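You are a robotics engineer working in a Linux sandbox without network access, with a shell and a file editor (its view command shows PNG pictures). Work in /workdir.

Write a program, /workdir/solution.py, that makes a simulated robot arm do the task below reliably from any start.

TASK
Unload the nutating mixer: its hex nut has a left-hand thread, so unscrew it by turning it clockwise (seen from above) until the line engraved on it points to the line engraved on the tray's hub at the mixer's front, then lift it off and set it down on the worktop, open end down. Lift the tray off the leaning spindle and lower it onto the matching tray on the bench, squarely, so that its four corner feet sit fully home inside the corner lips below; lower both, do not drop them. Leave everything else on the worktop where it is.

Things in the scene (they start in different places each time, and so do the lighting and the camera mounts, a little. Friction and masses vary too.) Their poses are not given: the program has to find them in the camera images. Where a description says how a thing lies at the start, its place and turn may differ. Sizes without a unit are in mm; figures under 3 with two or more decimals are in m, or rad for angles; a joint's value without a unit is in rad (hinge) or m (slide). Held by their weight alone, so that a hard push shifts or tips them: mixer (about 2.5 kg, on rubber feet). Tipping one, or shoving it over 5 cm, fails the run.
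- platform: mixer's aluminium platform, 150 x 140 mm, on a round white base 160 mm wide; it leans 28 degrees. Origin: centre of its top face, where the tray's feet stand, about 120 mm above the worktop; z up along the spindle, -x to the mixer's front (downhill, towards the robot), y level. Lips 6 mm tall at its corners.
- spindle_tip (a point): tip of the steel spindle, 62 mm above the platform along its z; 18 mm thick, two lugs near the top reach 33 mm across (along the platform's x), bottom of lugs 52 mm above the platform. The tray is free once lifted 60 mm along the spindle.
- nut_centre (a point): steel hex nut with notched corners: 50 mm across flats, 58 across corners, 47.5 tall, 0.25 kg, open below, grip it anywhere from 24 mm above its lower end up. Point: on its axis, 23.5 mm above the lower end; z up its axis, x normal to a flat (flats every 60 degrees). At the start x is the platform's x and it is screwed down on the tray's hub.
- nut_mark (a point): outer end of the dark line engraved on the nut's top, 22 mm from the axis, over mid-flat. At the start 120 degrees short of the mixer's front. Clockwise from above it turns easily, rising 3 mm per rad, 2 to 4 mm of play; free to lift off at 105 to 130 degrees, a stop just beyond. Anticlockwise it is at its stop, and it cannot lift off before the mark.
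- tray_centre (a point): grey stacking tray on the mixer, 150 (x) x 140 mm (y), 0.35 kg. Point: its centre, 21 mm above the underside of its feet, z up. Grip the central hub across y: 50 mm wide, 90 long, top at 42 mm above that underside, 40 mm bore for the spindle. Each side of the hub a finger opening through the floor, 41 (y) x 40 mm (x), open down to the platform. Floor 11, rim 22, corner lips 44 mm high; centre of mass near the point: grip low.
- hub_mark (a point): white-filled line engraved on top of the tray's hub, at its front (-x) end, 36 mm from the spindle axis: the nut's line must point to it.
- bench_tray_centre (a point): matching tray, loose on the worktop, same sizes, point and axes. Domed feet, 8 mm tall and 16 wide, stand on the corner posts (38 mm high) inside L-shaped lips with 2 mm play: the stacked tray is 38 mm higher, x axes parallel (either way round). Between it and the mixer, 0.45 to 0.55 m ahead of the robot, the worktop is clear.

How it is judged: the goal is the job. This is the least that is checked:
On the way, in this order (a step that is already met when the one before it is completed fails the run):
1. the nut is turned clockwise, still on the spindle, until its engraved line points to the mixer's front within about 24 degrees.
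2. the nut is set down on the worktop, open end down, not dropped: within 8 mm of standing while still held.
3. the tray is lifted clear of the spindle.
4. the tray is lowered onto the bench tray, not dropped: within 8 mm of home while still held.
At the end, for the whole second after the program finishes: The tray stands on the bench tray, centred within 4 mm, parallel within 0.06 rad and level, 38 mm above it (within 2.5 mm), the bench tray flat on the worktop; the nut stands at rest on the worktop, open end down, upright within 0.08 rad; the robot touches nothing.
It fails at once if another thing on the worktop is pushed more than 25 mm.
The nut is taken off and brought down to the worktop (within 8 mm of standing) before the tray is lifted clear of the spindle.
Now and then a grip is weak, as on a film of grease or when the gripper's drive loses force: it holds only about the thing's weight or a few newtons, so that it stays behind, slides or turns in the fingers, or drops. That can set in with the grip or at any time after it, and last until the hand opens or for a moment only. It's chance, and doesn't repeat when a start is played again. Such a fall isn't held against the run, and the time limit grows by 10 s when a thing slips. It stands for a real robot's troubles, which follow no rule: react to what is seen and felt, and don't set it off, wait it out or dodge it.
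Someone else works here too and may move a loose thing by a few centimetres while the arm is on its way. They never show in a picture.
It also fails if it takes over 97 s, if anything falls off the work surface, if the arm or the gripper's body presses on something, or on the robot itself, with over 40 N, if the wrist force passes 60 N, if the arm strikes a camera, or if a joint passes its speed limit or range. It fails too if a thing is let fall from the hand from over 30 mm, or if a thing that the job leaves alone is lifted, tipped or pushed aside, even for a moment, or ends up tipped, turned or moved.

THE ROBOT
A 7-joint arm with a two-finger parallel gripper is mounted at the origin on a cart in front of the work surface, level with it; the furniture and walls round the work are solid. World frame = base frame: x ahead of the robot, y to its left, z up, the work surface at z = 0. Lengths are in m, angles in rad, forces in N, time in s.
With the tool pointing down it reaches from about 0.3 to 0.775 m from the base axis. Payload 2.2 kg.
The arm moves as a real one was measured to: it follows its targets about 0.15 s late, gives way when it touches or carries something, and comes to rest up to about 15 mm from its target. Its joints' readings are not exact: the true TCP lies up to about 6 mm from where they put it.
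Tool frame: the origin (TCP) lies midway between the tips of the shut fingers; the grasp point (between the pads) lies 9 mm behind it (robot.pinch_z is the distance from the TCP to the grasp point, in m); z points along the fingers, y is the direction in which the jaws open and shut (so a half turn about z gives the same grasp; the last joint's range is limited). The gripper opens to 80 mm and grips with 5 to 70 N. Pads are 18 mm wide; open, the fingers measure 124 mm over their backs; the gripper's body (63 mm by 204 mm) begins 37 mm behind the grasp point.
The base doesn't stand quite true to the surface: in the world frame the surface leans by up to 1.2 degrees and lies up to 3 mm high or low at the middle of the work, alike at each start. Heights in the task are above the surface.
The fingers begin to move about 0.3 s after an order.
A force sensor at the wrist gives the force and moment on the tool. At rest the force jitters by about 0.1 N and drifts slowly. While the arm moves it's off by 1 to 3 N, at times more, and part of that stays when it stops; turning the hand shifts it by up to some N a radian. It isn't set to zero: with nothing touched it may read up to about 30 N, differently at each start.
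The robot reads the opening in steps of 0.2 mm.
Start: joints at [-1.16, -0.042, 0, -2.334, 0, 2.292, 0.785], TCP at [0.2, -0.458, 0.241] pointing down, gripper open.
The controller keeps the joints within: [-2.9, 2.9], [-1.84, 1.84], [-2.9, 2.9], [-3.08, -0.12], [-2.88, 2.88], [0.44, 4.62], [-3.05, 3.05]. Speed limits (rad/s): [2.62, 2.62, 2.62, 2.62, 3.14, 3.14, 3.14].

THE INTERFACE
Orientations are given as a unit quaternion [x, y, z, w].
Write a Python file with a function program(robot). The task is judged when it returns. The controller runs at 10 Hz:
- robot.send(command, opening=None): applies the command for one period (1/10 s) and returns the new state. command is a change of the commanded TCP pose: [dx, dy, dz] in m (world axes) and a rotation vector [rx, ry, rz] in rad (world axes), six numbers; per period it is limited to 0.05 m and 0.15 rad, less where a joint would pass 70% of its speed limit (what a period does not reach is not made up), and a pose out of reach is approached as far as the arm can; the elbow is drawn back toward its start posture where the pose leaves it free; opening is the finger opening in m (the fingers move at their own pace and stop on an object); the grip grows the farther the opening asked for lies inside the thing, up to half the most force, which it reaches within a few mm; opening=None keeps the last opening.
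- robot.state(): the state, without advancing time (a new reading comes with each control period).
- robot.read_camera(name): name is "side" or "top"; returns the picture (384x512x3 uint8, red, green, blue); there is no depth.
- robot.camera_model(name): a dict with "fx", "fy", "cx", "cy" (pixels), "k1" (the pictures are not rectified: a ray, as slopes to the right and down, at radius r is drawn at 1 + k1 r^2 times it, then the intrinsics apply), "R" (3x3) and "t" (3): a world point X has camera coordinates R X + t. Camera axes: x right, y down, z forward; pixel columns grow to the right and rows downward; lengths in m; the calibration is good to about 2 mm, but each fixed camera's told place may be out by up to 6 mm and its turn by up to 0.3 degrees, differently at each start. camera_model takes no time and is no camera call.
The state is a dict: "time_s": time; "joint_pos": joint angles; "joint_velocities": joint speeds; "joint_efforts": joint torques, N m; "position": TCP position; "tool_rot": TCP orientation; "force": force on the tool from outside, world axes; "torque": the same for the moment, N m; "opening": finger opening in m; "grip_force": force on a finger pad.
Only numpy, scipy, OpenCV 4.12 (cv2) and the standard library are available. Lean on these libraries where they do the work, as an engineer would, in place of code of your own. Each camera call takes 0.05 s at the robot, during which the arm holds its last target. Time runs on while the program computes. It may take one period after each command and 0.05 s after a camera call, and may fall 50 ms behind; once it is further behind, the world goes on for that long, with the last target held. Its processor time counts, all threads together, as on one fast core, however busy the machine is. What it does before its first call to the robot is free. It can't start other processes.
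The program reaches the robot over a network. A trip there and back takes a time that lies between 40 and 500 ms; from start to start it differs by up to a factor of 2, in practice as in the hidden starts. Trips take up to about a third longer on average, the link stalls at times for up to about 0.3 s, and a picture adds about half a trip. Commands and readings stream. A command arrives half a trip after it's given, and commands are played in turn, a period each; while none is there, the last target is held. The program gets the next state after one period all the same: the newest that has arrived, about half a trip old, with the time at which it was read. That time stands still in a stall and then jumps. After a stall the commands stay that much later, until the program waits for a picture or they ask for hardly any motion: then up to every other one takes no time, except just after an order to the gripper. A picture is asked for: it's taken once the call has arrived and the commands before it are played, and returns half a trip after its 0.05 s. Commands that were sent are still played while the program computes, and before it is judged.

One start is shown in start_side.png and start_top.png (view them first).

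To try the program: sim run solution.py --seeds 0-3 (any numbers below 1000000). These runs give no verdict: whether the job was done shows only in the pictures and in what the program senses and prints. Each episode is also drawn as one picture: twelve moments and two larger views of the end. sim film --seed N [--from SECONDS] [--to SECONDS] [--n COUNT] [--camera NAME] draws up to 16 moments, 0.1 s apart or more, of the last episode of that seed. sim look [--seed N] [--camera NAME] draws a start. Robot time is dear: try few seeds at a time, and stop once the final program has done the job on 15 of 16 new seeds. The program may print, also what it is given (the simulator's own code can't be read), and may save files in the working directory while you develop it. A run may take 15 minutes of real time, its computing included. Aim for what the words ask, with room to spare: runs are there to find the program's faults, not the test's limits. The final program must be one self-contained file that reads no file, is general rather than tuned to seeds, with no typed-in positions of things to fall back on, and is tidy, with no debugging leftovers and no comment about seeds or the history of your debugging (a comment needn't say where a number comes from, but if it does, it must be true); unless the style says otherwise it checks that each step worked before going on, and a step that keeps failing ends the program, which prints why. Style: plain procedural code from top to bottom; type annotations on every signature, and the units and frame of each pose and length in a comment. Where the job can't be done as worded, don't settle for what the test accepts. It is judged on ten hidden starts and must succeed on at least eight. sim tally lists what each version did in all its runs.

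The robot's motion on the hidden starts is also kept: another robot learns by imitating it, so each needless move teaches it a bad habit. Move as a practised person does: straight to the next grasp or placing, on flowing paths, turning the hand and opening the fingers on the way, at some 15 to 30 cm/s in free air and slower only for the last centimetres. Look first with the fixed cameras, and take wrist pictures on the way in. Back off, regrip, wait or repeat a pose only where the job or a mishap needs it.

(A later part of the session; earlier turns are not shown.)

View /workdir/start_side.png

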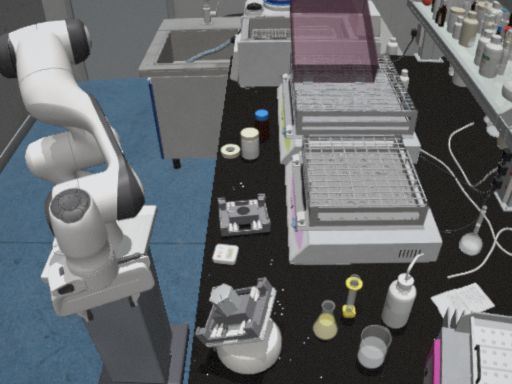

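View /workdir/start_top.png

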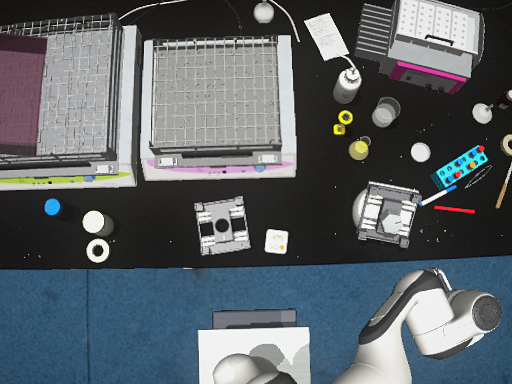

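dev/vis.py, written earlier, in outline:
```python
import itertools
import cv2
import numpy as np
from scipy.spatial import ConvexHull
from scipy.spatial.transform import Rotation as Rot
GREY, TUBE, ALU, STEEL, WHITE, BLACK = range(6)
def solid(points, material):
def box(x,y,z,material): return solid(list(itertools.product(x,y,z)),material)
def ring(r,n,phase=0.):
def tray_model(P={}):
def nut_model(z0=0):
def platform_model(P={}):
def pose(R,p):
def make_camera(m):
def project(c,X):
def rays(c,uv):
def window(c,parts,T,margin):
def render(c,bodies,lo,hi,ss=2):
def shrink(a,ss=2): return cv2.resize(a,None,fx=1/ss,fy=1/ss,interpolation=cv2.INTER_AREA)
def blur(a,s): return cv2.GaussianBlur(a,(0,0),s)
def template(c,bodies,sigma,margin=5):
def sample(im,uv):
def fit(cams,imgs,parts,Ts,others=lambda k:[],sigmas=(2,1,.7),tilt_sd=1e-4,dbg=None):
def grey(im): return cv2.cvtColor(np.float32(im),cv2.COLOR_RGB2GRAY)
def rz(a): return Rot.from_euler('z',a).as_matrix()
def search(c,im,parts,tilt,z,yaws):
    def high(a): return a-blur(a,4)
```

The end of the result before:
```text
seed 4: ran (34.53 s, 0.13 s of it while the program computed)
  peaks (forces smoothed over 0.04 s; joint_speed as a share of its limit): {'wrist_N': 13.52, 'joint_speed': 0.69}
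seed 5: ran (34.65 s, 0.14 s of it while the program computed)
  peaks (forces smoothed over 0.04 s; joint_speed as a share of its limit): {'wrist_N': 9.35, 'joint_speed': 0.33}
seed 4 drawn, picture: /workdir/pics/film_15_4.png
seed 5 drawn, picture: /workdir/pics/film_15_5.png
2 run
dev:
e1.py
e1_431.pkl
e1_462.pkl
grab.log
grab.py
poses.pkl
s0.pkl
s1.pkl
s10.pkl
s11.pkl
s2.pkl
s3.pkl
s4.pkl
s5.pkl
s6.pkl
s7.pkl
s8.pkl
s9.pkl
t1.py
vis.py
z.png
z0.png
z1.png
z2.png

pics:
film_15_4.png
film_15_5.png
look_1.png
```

```bash
cd /workdir/dev; cat > a1.py <<'E'
from vis import *
import pickle,sys
np.set_printoptions(precision=1,suppress=True,linewidth=200,floatmode='fixed')
d=pickle.load(open(sys.argv[1],'rb'));M=d['M'];R=M[:3,:3]
f0=[s for t,T,s in d['log'] if t=='pre'][-1]['force']
for i,(t,T,s) in enumerate(d['log']):
    if i%int(sys.argv[2]): continue
    e=Rot.from_matrix(Rot.from_quat(s['tool_rot']).as_matrix()@T[:3,:3].T).as_rotvec(degrees=True)
    print(t,'%.2f'%s['time_s'],R.T@(T[:3,3]-M[:3,3])*1e3,R.T@(s['position']-M[:3,3])*1e3,R.T@e,'F',R.T@(s['force']-f0),'%.2f %.1f %.0f q7 %.2f'%((R.T@s['torque'])[2],s['opening']*1e3,s['grip_force'],s['joint_pos'][6]))
E
python3 a1.py e1_431.pkl 2
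```

View /workdir/pics/film_15_4.png

```text
fly 0.60 [-116.6 -277.6  202.5] [-117.1 -278.9  202.7] [-0.1  0.1 -0.4] F [0.1 0.9 0.1] 0.07 80.6 0 q7 0.79
fly 0.80 [-112.4 -267.8  201.4] [-117.1 -278.9  202.7] [-0.9  0.8 -3.5] F [0.1 1.0 0.2] 0.09 80.6 0 q7 0.79
fly 1.00 [-104.9 -249.9  199.3] [-115.5 -275.0  199.9] [-1.6  2.4 -8.0] F [-0.5  1.1  1.9] 0.09 80.6 0 q7 0.77
fly 1.20 [ -94.7 -225.5  196.4] [-108.5 -261.1  195.4] [ -2.1   4.0 -11.3] F [-0.7  1.6  1.2] 0.14 80.6 0 q7 0.72
fly 1.40 [ -82.5 -196.5  193.0] [ -98.0 -238.2  192.5] [ -2.6   4.7 -13.6] F [ 0.9 -1.0 -0.4] 0.16 80.6 0 q7 0.63
fly 1.60 [ -69.0 -164.4  189.3] [ -85.8 -209.5  189.3] [ -3.0   5.0 -15.2] F [-0.3  2.5 -1.5] 0.18 80.6 0 q7 0.50
fly 1.80 [ -55.0 -131.1  185.4] [ -72.3 -177.4  185.3] [ -3.1   5.2 -15.9] F [-0.5 -1.0 -0.4] 0.22 80.6 0 q7 0.36
fly 2.00 [-41.2 -98.2 181.5] [ -57.8 -143.0  181.2] [ -3.3   5.3 -15.9] F [1.1 0.7 1.3] 0.29 80.6 0 q7 0.21
fly 2.20 [-28.3 -67.4 177.9] [ -44.1 -109.2  177.8] [ -3.2   5.2 -15.0] F [-0.9  1.5  0.3] 0.34 80.6 0 q7 0.06
fly 2.39 [-17.0 -40.5 174.7] [-32.0 -78.6 175.0] [ -3.0   4.9 -13.8] F [-1.7 -1.0  1.3] 0.42 80.6 0 q7 -0.07
fly 2.60 [ -8.0 -19.1 172.2] [-20.1 -48.7 172.3] [ -2.4   4.2 -11.1] F [1.1 0.8 0.9] 0.46 80.6 0 q7 -0.19
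fly 2.80 [ -2.1  -5.1 170.6] [-10.8 -25.5 170.1] [-1.7  3.5 -8.0] F [ 0.5  0.8 -0.1] 0.50 80.6 0 q7 -0.30
fly 3.00 [ -0.0  -0.0 170.0] [ -4.3  -9.1 168.5] [-0.7  2.5 -4.1] F [ 0.6 -0.9  0.3] 0.54 80.6 0 q7 -0.37
fly 3.20 [ -0.0  -0.0 170.0] [ -1.2  -1.3 167.8] [-0.0  1.8 -1.3] F [ 0.8 -0.1  0.6] 0.56 80.6 0 q7 -0.41
fly 3.40 [ -0.0  -0.0 170.0] [ -1.1  -1.0 167.9] [ 0.1  1.7 -0.6] F [-0.6 -0.1  0.1] 0.57 80.6 0 q7 -0.42
fly 3.60 [ -0.0  -0.0 170.0] [ -1.1  -1.2 167.9] [ 0.1  1.7 -0.6] F [-0.7  0.1 -0.1] 0.57 80.6 0 q7 -0.42
fly 3.80 [ -0.0  -0.0 170.0] [ -1.1  -1.1 167.9] [ 0.1  1.7 -0.6] F [-0.5 -0.0 -0.1] 0.57 80.6 0 q7 -0.42
fly 4.00 [ -0.0  -0.0 170.0] [ -1.1  -1.1 167.9] [ 0.1  1.7 -0.6] F [-0.5  0.0 -0.2] 0.58 80.6 0 q7 -0.42
pre 4.20 [ -0.0  -0.0 160.6] [ -1.0  -1.1 167.9] [ 0.1  1.7 -0.6] F [-0.6 -0.1 -0.0] 0.57 80.6 0 q7 -0.42
pre 4.40 [ -0.0  -0.0 140.0] [ -1.6  -0.1 166.6] [ 0.1  1.4 -0.6] F [0.5 0.1 0.5] 0.56 80.6 0 q7 -0.43
pre 4.60 [ -0.0  -0.0 119.4] [ -3.5   3.0 155.0] [ 0.4  0.8 -0.5] F [0.1 0.7 0.0] 0.54 80.6 0 q7 -0.45
pre 4.80 [ -0.0  -0.0 110.0] [ -6.9   4.6 132.8] [ 0.5  0.7 -0.5] F [-2.1  0.4 -0.9] 0.53 80.6 0 q7 -0.50
pre 5.00 [ -0.0  -0.0 110.0] [ -6.8   4.2 115.2] [ 0.5  0.8 -0.4] F [-1.6  0.7 -0.5] 0.53 80.6 0 q7 -0.54
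pre 5.20 [ -0.0  -0.0 110.0] [ -4.7   2.6 110.2] [ 0.4  1.0 -0.4] F [-0.0  0.3  0.0] 0.55 80.6 0 q7 -0.55
pre 5.40 [ -0.0  -0.0 110.0] [ -4.4   1.9 110.4] [ 0.4  1.0 -0.5] F [-0.3  0.2 -0.2] 0.54 80.6 0 q7 -0.55
pre 5.60 [ -0.0  -0.0 110.0] [ -4.4   2.0 110.3] [ 0.4  1.0 -0.5] F [-0.1  0.1 -0.3] 0.53 80.6 0 q7 -0.55
pre 5.80 [ -0.0  -0.0 110.0] [ -4.4   2.0 110.3] [ 0.5  1.0 -0.5] F [0.0 0.0 0.0] 0.55 80.6 0 q7 -0.55
step 6.42 [  2.0   0.0 110.0] [ -4.4   2.1 110.2] [ 0.5  0.9 -0.5] F [-0.2  0.1 -0.2] 0.54 80.6 0 q7 -0.55
step 6.62 [  2.0   0.0 110.0] [ -2.5   2.0 110.8] [ 0.5  0.8 -0.5] F [ 0.1  0.4 -0.2] 0.54 80.6 0 q7 -0.55
step 6.83 [  2.0   0.0 110.0] [ -2.2   2.0 110.8] [ 0.5  0.7 -0.4] F [-0.2 -0.1 -0.1] 0.56 80.6 0 q7 -0.55
step 7.03 [  2.0   0.0 110.0] [ -2.3   2.1 110.8] [ 0.5  0.7 -0.4] F [-0.1 -0.1 -0.2] 0.55 80.6 0 q7 -0.55
step 7.22 [  4.0  -0.0 110.0] [ -2.3   2.1 110.7] [ 0.5  0.7 -0.5] F [-0.2 -0.1 -0.1] 0.55 80.6 0 q7 -0.55
step 7.42 [  4.0  -0.0 110.0] [ -0.5   2.1 111.3] [ 0.5  0.6 -0.4] F [-0.2 -0.2  0.1] 0.54 80.6 0 q7 -0.55
step 7.62 [  4.0  -0.0 110.0] [ -0.2   2.1 111.3] [ 0.5  0.6 -0.4] F [-0.5  0.2 -0.1] 0.54 80.6 0 q7 -0.55
step 7.83 [  4.0  -0.0 110.0] [ -0.2   2.1 111.3] [ 0.5  0.6 -0.4] F [-0.5  0.2 -0.0] 0.55 80.6 0 q7 -0.55
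step 8.03 [  6.0  -0.0 110.0] [ -0.2   2.2 111.2] [ 0.5  0.6 -0.4] F [-0.4  0.4 -0.1] 0.54 80.6 0 q7 -0.55
step 8.22 [  6.0  -0.0 110.0] [  1.6   2.2 111.8] [ 0.5  0.4 -0.3] F [-0.3  0.3 -0.2] 0.55 80.6 0 q7 -0.55
step 8.43 [  6.0  -0.0 110.0] [  1.9   2.2 111.9] [ 0.5  0.4 -0.3] F [-0.4  0.3 -0.2] 0.53 80.6 0 q7 -0.55
step 8.62 [  6.0  -0.0 110.0] [  1.8   2.2 111.8] [ 0.5  0.4 -0.3] F [-0.4  0.4 -0.0] 0.55 80.6 0 q7 -0.55
step 8.82 [  4.0  -0.0 110.0] [  1.8   2.3 111.8] [ 0.6  0.4 -0.4] F [-0.4  0.3  0.2] 0.54 80.6 0 q7 -0.55
step 9.03 [  4.0  -0.0 110.0] [  1.5   1.7 111.7] [ 0.6  0.4 -0.5] F [-0.5  0.2  0.2] 0.54 80.6 0 q7 -0.55
step 9.22 [  4.0  -0.0 110.0] [  1.5   1.7 111.7] [ 0.6  0.4 -0.5] F [-0.3  0.5  0.1] 0.53 80.6 0 q7 -0.55
step 9.43 [  4.0  -0.0 110.0] [  1.5   1.8 111.6] [ 0.6  0.4 -0.5] F [-0.3  0.4  0.4] 0.53 80.6 0 q7 -0.55
step 9.62 [  2.0   0.0 110.0] [  1.5   1.8 111.6] [ 0.6  0.4 -0.5] F [-0.1  0.4  0.2] 0.53 80.6 0 q7 -0.55
step 9.82 [  2.0   0.0 110.0] [  1.1   1.3 111.5] [ 0.7  0.4 -0.6] F [-0.3  0.3  0.3] 0.51 80.6 0 q7 -0.55
step 10.02 [  2.0   0.0 110.0] [  1.1   1.3 111.5] [ 0.7  0.4 -0.6] F [-0.2  0.4  0.2] 0.53 80.6 0 q7 -0.55
step 10.22 [  2.0   0.0 110.0] [  1.1   1.4 111.4] [ 0.7  0.4 -0.6] F [-0.2  0.4 -0.1] 0.55 80.6 0 q7 -0.55
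step 10.43 [ -0.0  -0.0 110.0] [  1.0   1.4 111.4] [ 0.7  0.4 -0.7] F [-0.1  0.5 -0.1] 0.53 80.6 0 q7 -0.55
step 10.62 [ -0.0  -0.0 110.0] [ -0.2   1.1 111.0] [ 0.8  0.4 -0.8] F [-0.4  0.4 -0.3] 0.54 80.6 0 q7 -0.55
step 10.82 [ -0.0  -0.0 110.0] [ -0.5   1.2 110.9] [ 0.8  0.5 -0.8] F [-0.2  0.3  0.1] 0.53 80.6 0 q7 -0.55
step 11.03 [ -0.0  -0.0 110.0] [ -0.5   1.3 110.8] [ 0.8  0.5 -0.8] F [-0.2  0.3  0.3] 0.53 80.6 0 q7 -0.55
step 11.22 [ -0.0   3.0 110.0] [ -0.5   1.2 110.8] [ 0.8  0.5 -0.8] F [-0.1 -0.0 -0.0] 0.55 80.6 0 q7 -0.55
step 11.43 [ -0.0   3.0 110.0] [ -0.7   3.1 110.3] [ 0.9  0.6 -0.5] F [-0.5  0.5  0.4] 0.52 80.6 0 q7 -0.55
step 11.62 [ -0.0   3.0 110.0] [ -0.7   3.5 110.1] [ 0.9  0.6 -0.4] F [-0.3  0.3  0.1] 0.53 80.6 0 q7 -0.55
step 11.82 [ -0.0   3.0 110.0] [ -0.7   3.6 110.1] [ 0.9  0.6 -0.4] F [-0.4  0.3  0.2] 0.54 80.6 0 q7 -0.55
step 12.03 [  0.0   6.0 110.0] [ -0.6   3.6 110.1] [ 0.9  0.6 -0.3] F [-0.3  0.3  0.3] 0.55 80.6 0 q7 -0.55
step 12.22 [  0.0   6.0 110.0] [ -1.0   5.3 109.5] [ 1.0  0.7 -0.0] F [0.3 0.6 0.3] 0.54 80.6 0 q7 -0.55
step 12.43 [  0.0   6.0 110.0] [ -1.0   5.7 109.4] [1.0 0.7 0.1] F [-0.3  0.2  0.1] 0.55 80.6 0 q7 -0.55
step 12.62 [  0.0   6.0 110.0] [ -1.0   5.7 109.5] [1.0 0.7 0.1] F [-0.4  0.0  0.2] 0.56 80.6 0 q7 -0.55
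step 12.82 [ -0.0   3.0 110.0] [ -1.0   5.7 109.5] [1.0 0.7 0.1] F [-0.4  0.1  0.1] 0.55 80.6 0 q7 -0.55
step 13.03 [ -0.0   3.0 110.0] [ -1.1   4.5 109.7] [ 0.9  0.6 -0.0] F [-0.8  0.1  0.3] 0.55 80.6 0 q7 -0.55
step 13.22 [ -0.0   3.0 110.0] [ -1.2   4.1 109.7] [ 0.9  0.7 -0.0] F [-0.5  0.1 -0.0] 0.56 80.6 0 q7 -0.55
step 13.43 [ -0.0   3.0 110.0] [ -1.2   4.1 109.7] [ 0.9  0.7 -0.0] F [-0.3 -0.0 -0.1] 0.55 80.6 0 q7 -0.55
step 13.62 [ -0.0  -0.0 110.0] [ -1.3   4.0 109.7] [0.9 0.7 0.0] F [-0.4  0.1 -0.1] 0.57 80.6 0 q7 -0.55
step 13.82 [ -0.0  -0.0 110.0] [ -2.2   1.4 110.0] [ 0.8  0.7 -0.3] F [-0.4 -0.0 -0.2] 0.54 80.6 0 q7 -0.55
step 14.03 [ -0.0  -0.0 110.0] [ -2.4   1.1 110.0] [ 0.8  0.7 -0.3] F [-0.1  0.2 -0.0] 0.54 80.6 0 q7 -0.55
step 14.22 [ -0.0  -0.0 110.0] [ -2.3   1.3 109.9] [ 0.8  0.7 -0.3] F [-0.2  0.3  0.2] 0.55 80.6 0 q7 -0.55
down 14.43 [  0.2  -0.1 105.5] [ -2.3   1.2 109.9] [ 0.8  0.7 -0.2] F [-0.1  0.2  0.1] 0.56 80.6 0 q7 -0.55
down 14.62 [ 0.8 -0.5 94.9] [ -2.1   1.7 109.4] [ 0.9  0.6 -0.3] F [0.1 0.3 0.3] 0.54 80.6 0 q7 -0.55
down 14.82 [ 1.5 -0.8 82.2] [ -3.8   3.2 103.1] [ 1.0  0.5 -0.5] F [-0.2 -0.3  0.8] 0.55 80.6 0 q7 -0.56
down 15.03 [ 2.1 -1.2 71.5] [-4.9  4.3 91.3] [ 1.2  0.4 -0.6] F [0.0 1.3 0.3] 0.54 80.6 0 q7 -0.63
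down 15.22 [ 2.3 -1.3 67.1] [-3.7  3.8 78.8] [ 1.4  0.4 -0.7] F [-1.4 -0.3  0.7] 0.57 80.6 0 q7 -0.73
down 15.43 [ 2.3 -1.3 67.1] [-2.2  3.4 70.2] [ 1.3  0.5 -0.5] F [ 0.0  0.5 -0.4] 0.55 80.6 0 q7 -0.81
down 15.62 [ 2.3 -1.3 67.1] [-1.1  2.5 67.9] [ 1.1  0.6 -0.5] F [-0.5 -0.2 -0.1] 0.54 80.6 0 q7 -0.83
down 15.82 [ 2.3 -1.3 67.1] [-1.1  2.2 68.0] [ 1.1  0.5 -0.5] F [-0.3  0.0  0.1] 0.53 80.6 0 q7 -0.83
down 16.02 [ 2.3 -1.3 67.1] [-1.2  1.9 68.1] [ 1.1  0.4 -0.5] F [-0.4  0.1  0.2] 0.55 80.6 0 q7 -0.84
close 16.75 [ 2.3 -1.3 67.1] [-0.7  2.9 68.1] [ 1.2  0.3 -0.5] F [-0.2 -0.0  0.0] 0.54 80.6 0 q7 -0.85
close 16.95 [ 2.3 -1.3 67.1] [-0.6  2.9 68.3] [ 1.2  0.3 -0.5] F [-0.2 -0.1  0.1] 0.55 80.6 0 q7 -0.85
close 17.15 [ 2.3 -1.3 67.1] [-0.6  2.8 68.6] [ 1.1  0.2 -0.5] F [ 0.0 -0.2  0.2] 0.54 65.5 0 q7 -0.86
close 17.35 [ 2.3 -1.3 67.1] [ 1.4 -1.5 69.6] [ 0.6 -0.1 -0.6] F [ 0.4 -1.5  1.6] 0.51 50.2 35 q7 -0.86
close 17.55 [ 2.3 -1.3 67.1] [ 1.4 -1.4 69.6] [ 0.6 -0.1 -0.7] F [ 0.7 -2.4  0.6] 0.51 50.2 35 q7 -0.87
close 17.75 [ 2.3 -1.3 67.1] [ 1.4 -1.3 69.6] [ 0.5 -0.1 -0.7] F [ 0.7 -2.3 -0.1] 0.50 50.2 35 q7 -0.87
close 17.95 [ 2.3 -1.3 67.1] [ 1.4 -1.3 69.6] [ 0.5 -0.1 -0.7] F [ 0.9 -2.4 -0.1] 0.49 50.2 35 q7 -0.87
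close 18.15 [ 2.3 -1.3 67.1] [ 1.4 -1.3 69.7] [ 0.4 -0.1 -0.6] F [ 0.7 -2.3  0.1] 0.50 50.2 35 q7 -0.88
push 18.77 [ 6.3 -1.3 67.1] [ 1.4 -1.3 69.7] [ 0.3 -0.1 -0.6] F [ 0.6 -2.0  0.2] 0.49 50.2 35 q7 -0.88
push 18.97 [ 6.3 -1.3 67.1] [ 1.7 -1.3 69.8] [ 0.2 -0.1 -0.5] F [-1.8 -1.4  1.4] 0.48 50.2 35 q7 -0.88
push 19.17 [ 6.3 -1.3 67.1] [ 1.7 -1.3 69.8] [ 0.1 -0.0 -0.4] F [-2.0 -1.4  1.7] 0.48 50.2 35 q7 -0.88
push 19.37 [ 6.3 -1.3 67.1] [ 1.7 -1.3 69.8] [ 0.0 -0.0 -0.3] F [-1.7 -1.1  1.7] 0.46 50.2 35 q7 -0.88
push 19.57 [ 2.3 -1.3 67.1] [ 1.7 -1.3 69.8] [-0.0  0.0 -0.3] F [-1.2 -1.1  1.4] 0.45 50.2 35 q7 -0.88
push 19.77 [ 2.3 -1.3 67.1] [ 1.4 -1.3 69.8] [-0.0 -0.1 -0.5] F [ 1.6 -1.3 -0.2] 0.48 50.2 35 q7 -0.89
push 19.97 [ 2.3 -1.3 67.1] [ 1.4 -1.3 69.8] [-0.1 -0.1 -0.5] F [ 1.5 -1.6  0.1] 0.48 50.2 35 q7 -0.90
push 20.17 [ 2.3 -1.3 67.1] [ 1.4 -1.2 69.8] [-0.1 -0.1 -0.5] F [ 1.5 -1.6  0.0] 0.48 50.2 35 q7 -0.90
push 20.37 [-1.7 -1.3 67.1] [ 1.4 -1.2 69.9] [-0.2 -0.1 -0.5] F [ 1.6 -1.4  0.1] 0.48 50.2 35 q7 -0.91
push 20.57 [-1.7 -1.3 67.1] [ 1.1 -1.3 69.8] [-0.2 -0.3 -0.5] F [ 4.5 -1.6 -1.1] 0.47 50.2 35 q7 -0.92
push 20.77 [-1.7 -1.3 67.1] [ 1.0 -1.3 69.9] [-0.2 -0.3 -0.5] F [ 4.3 -1.8 -1.4] 0.46 50.2 35 q7 -0.93
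push 20.97 [-1.7 -1.3 67.1] [ 1.0 -1.3 69.9] [-0.2 -0.3 -0.5] F [ 4.2 -1.7 -1.2] 0.45 50.2 35 q7 -0.94
push 21.17 [ 2.3 -1.3 67.1] [ 1.0 -1.3 69.9] [-0.3 -0.3 -0.5] F [ 4.3 -1.7 -1.3] 0.46 50.2 35 q7 -0.94
push 21.37 [ 2.3 -1.3 67.1] [ 1.3 -1.3 69.9] [-0.4 -0.3 -0.4] F [ 2.0 -0.9 -0.0] 0.41 50.2 35 q7 -0.94
push 21.57 [ 2.3 -1.3 67.1] [ 1.3 -1.3 69.9] [-0.4 -0.3 -0.3] F [ 1.7 -0.8  0.1] 0.41 50.2 35 q7 -0.94
push 21.77 [ 2.3 -1.3 67.1] [ 1.3 -1.3 69.9] [-0.5 -0.3 -0.3] F [ 1.7 -0.8  0.2] 0.41 50.2 35 q7 -0.94
push 21.97 [ 2.3  2.7 67.1] [ 1.3 -1.3 69.9] [-0.5 -0.2 -0.2] F [ 1.5 -0.9  0.1] 0.40 50.2 35 q7 -0.94
push 22.17 [ 2.3  2.7 67.1] [ 1.5 -1.1 69.9] [-0.6 -0.2 -0.1] F [ 0.7 -3.0  0.6] 0.35 50.2 35 q7 -0.94
push 22.37 [ 2.3  2.7 67.1] [ 1.5 -1.1 70.0] [-0.6 -0.2 -0.1] F [ 0.7 -2.8  0.9] 0.36 50.2 35 q7 -0.94
push 22.57 [ 2.3  2.7 67.1] [ 1.4 -1.0 70.0] [-0.6 -0.2 -0.1] F [ 1.0 -3.1  0.3] 0.35 50.2 35 q7 -0.94
push 22.77 [ 2.3 -1.3 67.1] [ 1.4 -1.0 70.0] [-0.7 -0.2 -0.1] F [ 1.6 -2.9 -0.1] 0.37 50.2 35 q7 -0.94
push 22.97 [ 2.3 -1.3 67.1] [ 1.3 -1.3 70.0] [-0.7 -0.2 -0.2] F [ 1.6 -0.4 -0.0] 0.40 50.2 35 q7 -0.94
push 23.17 [ 2.3 -1.3 67.1] [ 1.3 -1.3 70.0] [-0.7 -0.2 -0.2] F [ 1.6 -0.6 -0.2] 0.44 50.2 35 q7 -0.94
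push 23.36 [ 2.3 -1.3 67.1] [ 1.3 -1.3 70.0] [-0.7 -0.2 -0.3] F [ 1.7 -0.5 -0.1] 0.44 50.2 35 q7 -0.94
push 23.57 [ 2.3 -5.3 67.1] [ 1.4 -1.3 70.0] [-0.7 -0.2 -0.3] F [ 1.5 -0.4  0.0] 0.45 50.2 35 q7 -0.94
push 23.77 [ 2.3 -5.3 67.1] [ 1.3 -1.6 69.9] [-0.5 -0.1 -0.3] F [0.9 1.9 1.1] 0.50 50.2 35 q7 -0.94
push 23.97 [ 2.3 -5.3 67.1] [ 1.3 -1.7 69.9] [-0.3 -0.1 -0.3] F [1.2 1.4 0.3] 0.51 50.2 35 q7 -0.95
push 24.17 [ 2.3 -5.3 67.1] [ 1.3 -1.7 69.9] [-0.3 -0.1 -0.3] F [1.2 1.4 0.3] 0.52 50.2 35 q7 -0.95
push 24.37 [ 2.3 -1.3 67.1] [ 1.3 -1.7 69.9] [-0.3 -0.1 -0.3] F [1.2 1.1 0.3] 0.51 50.2 35 q7 -0.95
push 24.57 [ 2.3 -1.3 67.1] [ 1.3 -1.4 70.0] [-0.4 -0.1 -0.3] F [ 1.2 -1.6 -0.3] 0.48 50.2 35 q7 -0.95
push 24.77 [ 2.3 -1.3 67.1] [ 1.3 -1.4 70.0] [-0.4 -0.1 -0.3] F [ 1.2 -1.4 -0.2] 0.48 50.2 35 q7 -0.95
push 24.97 [ 2.3 -1.3 67.1] [ 1.3 -1.4 70.0] [-0.4 -0.1 -0.4] F [ 1.3 -1.3 -0.2] 0.49 50.2 35 q7 -0.95
push 25.17 [ 2.3 -1.3 63.1] [ 1.3 -1.4 70.0] [-0.4 -0.1 -0.4] F [ 1.4 -1.6 -0.2] 0.50 50.2 35 q7 -0.95
push 25.36 [ 2.3 -1.3 63.1] [ 1.3 -1.4 69.8] [-0.4 -0.3 -0.5] F [ 0.5 -0.2  5.4] 0.53 50.2 35 q7 -0.97
push 25.57 [ 2.3 -1.3 63.1] [ 1.3 -1.4 69.8] [-0.3 -0.5 -0.4] F [-0.1 -0.9  6.0] 0.51 50.2 35 q7 -0.99
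push 25.77 [ 2.3 -1.3 63.1] [ 1.3 -1.4 69.8] [-0.3 -0.5 -0.4] F [-0.0 -0.9  6.0] 0.50 50.2 35 q7 -0.99
push 25.97 [ 2.3 -1.3 67.1] [ 1.3 -1.4 69.8] [-0.4 -0.5 -0.4] F [-0.1 -1.0  5.9] 0.52 50.2 35 q7 -0.99
push 26.17 [ 2.3 -1.3 67.1] [ 1.4 -1.4 70.0] [-0.4 -0.5 -0.4] F [-0.9 -0.3  2.0] 0.49 50.2 35 q7 -0.99
push 26.37 [ 2.3 -1.3 67.1] [ 1.4 -1.4 70.0] [-0.5 -0.5 -0.3] F [-0.7 -0.1  2.0] 0.48 50.2 35 q7 -0.99
push 26.57 [ 2.3 -1.3 67.1] [ 1.4 -1.4 70.0] [-0.5 -0.5 -0.3] F [-0.6 -0.1  2.2] 0.47 50.2 35 q7 -0.99
turn 26.77 [ 2.3 -1.3 67.1] [ 1.4 -1.4 70.0] [-0.5 -0.4  1.2] F [-0.6 -0.1  2.1] 0.45 50.2 35 q7 -0.99
turn 26.97 [ 2.3 -1.3 67.4] [ 1.3 -1.5 70.0] [-0.5 -0.4  5.4] F [0.4 0.2 1.4] 0.49 50.2 35 q7 -0.99
turn 27.17 [ 2.3 -1.3 67.7] [ 1.4 -1.5 70.1] [-0.6 -0.4  9.6] F [-0.3  0.6  2.3] 0.56 50.2 35 q7 -0.95
turn 27.37 [ 2.3 -1.3 68.2] [ 1.4 -1.8 70.2] [-0.6 -0.4 12.7] F [-1.5  0.9  1.2] 0.50 50.2 35 q7 -0.86
turn 27.57 [ 2.3 -1.3 68.7] [ 1.6 -1.7 70.3] [-0.7 -0.3 15.1] F [-0.1  0.9  1.7] 0.42 50.2 35 q7 -0.72
turn 27.77 [ 2.3 -1.3 69.3] [ 1.7 -1.3 70.4] [-0.7 -0.3 16.9] F [-0.6  1.2  1.2] 0.34 50.2 35 q7 -0.56
turn 27.97 [ 2.3 -1.3 69.9] [ 2.0 -0.8 70.5] [-0.7 -0.2 18.1] F [0.9 2.9 0.7] 0.23 50.2 35 q7 -0.38
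turn 28.17 [ 2.3 -1.3 70.5] [ 2.4  0.0 70.5] [-0.8 -0.2 18.7] F [-2.4  4.5  6.7] 0.16 50.2 35 q7 -0.18
turn 28.37 [ 2.3 -1.3 71.1] [ 3.3  0.6 71.1] [-0.8 -0.3 18.7] F [-1.7  4.8  7.3] 0.06 50.2 35 q7 0.02
turn 28.57 [ 2.3 -1.3 71.7] [ 4.1  0.8 72.0] [-0.9 -0.4 18.0] F [-2.0  5.5  8.1] -0.08 50.2 35 q7 0.23
turn 28.77 [ 2.3 -1.3 72.3] [ 4.5  0.9 72.6] [-0.8 -0.4 16.6] F [-3.6  4.7  8.9] -0.21 50.2 35 q7 0.43
turn 28.97 [ 2.3 -1.3 72.7] [ 5.1  1.4 73.1] [-0.8 -0.5 14.6] F [-1.2  5.2  8.1] -0.29 50.2 35 q7 0.61
turn 29.17 [ 2.3 -1.3 73.0] [ 5.4  0.4 73.9] [-0.9 -0.5 12.0] F [-1.8  3.9  8.7] -0.42 50.2 35 q7 0.77
turn 29.37 [ 2.3 -1.3 73.3] [ 5.2  0.1 74.3] [-0.8 -0.5  8.7] F [-1.5  4.5  8.8] -0.44 50.2 35 q7 0.91
turn 29.57 [ 2.3 -1.3 73.4] [ 5.2  0.4 74.5] [-0.8 -0.6  4.9] F [-0.2  5.1  8.3] -0.46 50.2 35 q7 1.00
turn 29.77 [ 2.3 -1.3 73.4] [ 5.3  0.5 74.6] [-0.8 -0.6  2.1] F [-1.4  4.7  8.1] -0.48 50.2 35 q7 1.05
turn 29.97 [ 2.3 -1.3 73.4] [ 5.3  0.5 74.6] [-0.8 -0.6  1.4] F [-0.4  4.6  8.0] -0.48 50.2 35 q7 1.07
turn 30.17 [ 2.3 -1.3 73.4] [ 5.4  0.5 74.6] [-0.8 -0.6  1.3] F [-0.3  4.6  8.2] -0.48 50.2 35 q7 1.07
turn 30.37 [ 2.3 -1.3 73.4] [ 5.3  0.0 74.7] [-0.8 -0.5  1.3] F [-0.3  5.5  8.3] -0.49 50.2 35 q7 1.07
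lift 30.98 [ 2.3 -1.3 74.5] [ 5.2 -0.9 74.9] [-0.8 -0.5  1.2] F [0.1 5.1 8.0] -0.48 50.2 35 q7 1.08
lift 31.18 [ 2.3 -1.3 82.2] [ 5.2 -0.9 75.0] [-0.8 -0.5  1.3] F [0.3 5.0 6.4] -0.49 50.2 35 q7 1.08
lift 31.38 [ 2.3 -1.3 94.7] [ 5.4 -0.9 75.7] [-0.9 -0.1  1.3] F [ 1.4  2.6 -2.1] -0.53 50.2 35 q7 1.12
lift 31.58 [  2.3  -1.3 108.7] [ 6.4 -2.2 80.7] [-1.1  0.3  1.2] F [-0.3  1.8 -2.6] -0.53 50.2 35 q7 1.21
lift 31.78 [  2.3  -1.3 121.2] [ 3.9 -6.9 94.2] [-1.0  0.3  0.9] F [-1.3 -0.5 -2.3] -0.53 50.2 35 q7 1.28
lift 31.98 [  2.3  -1.3 128.9] [  4.3  -5.6 109.3] [-0.7  0.1  0.9] F [-0.2  0.8 -1.8] -0.53 50.2 35 q7 1.34
lift 32.18 [  2.3  -1.3 130.1] [  3.6  -4.4 120.3] [-0.5 -0.1  0.9] F [-1.4  0.8 -2.2] -0.54 50.2 35 q7 1.38
lift 32.38 [  2.3  -1.3 130.1] [  2.4  -3.7 124.6] [-0.4 -0.1  0.9] F [-0.9  0.5 -2.2] -0.54 50.2 35 q7 1.39
lift 32.58 [  2.3  -1.3 130.1] [  1.8  -3.3 124.5] [-0.5  0.0  0.9] F [-0.9  0.7 -1.6] -0.54 50.2 35 q7 1.40
lift 32.78 [  2.3  -1.3 130.1] [  1.9  -3.2 124.5] [-0.5  0.1  1.0] F [-0.9  0.5 -1.9] -0.53 50.2 35 q7 1.40
```

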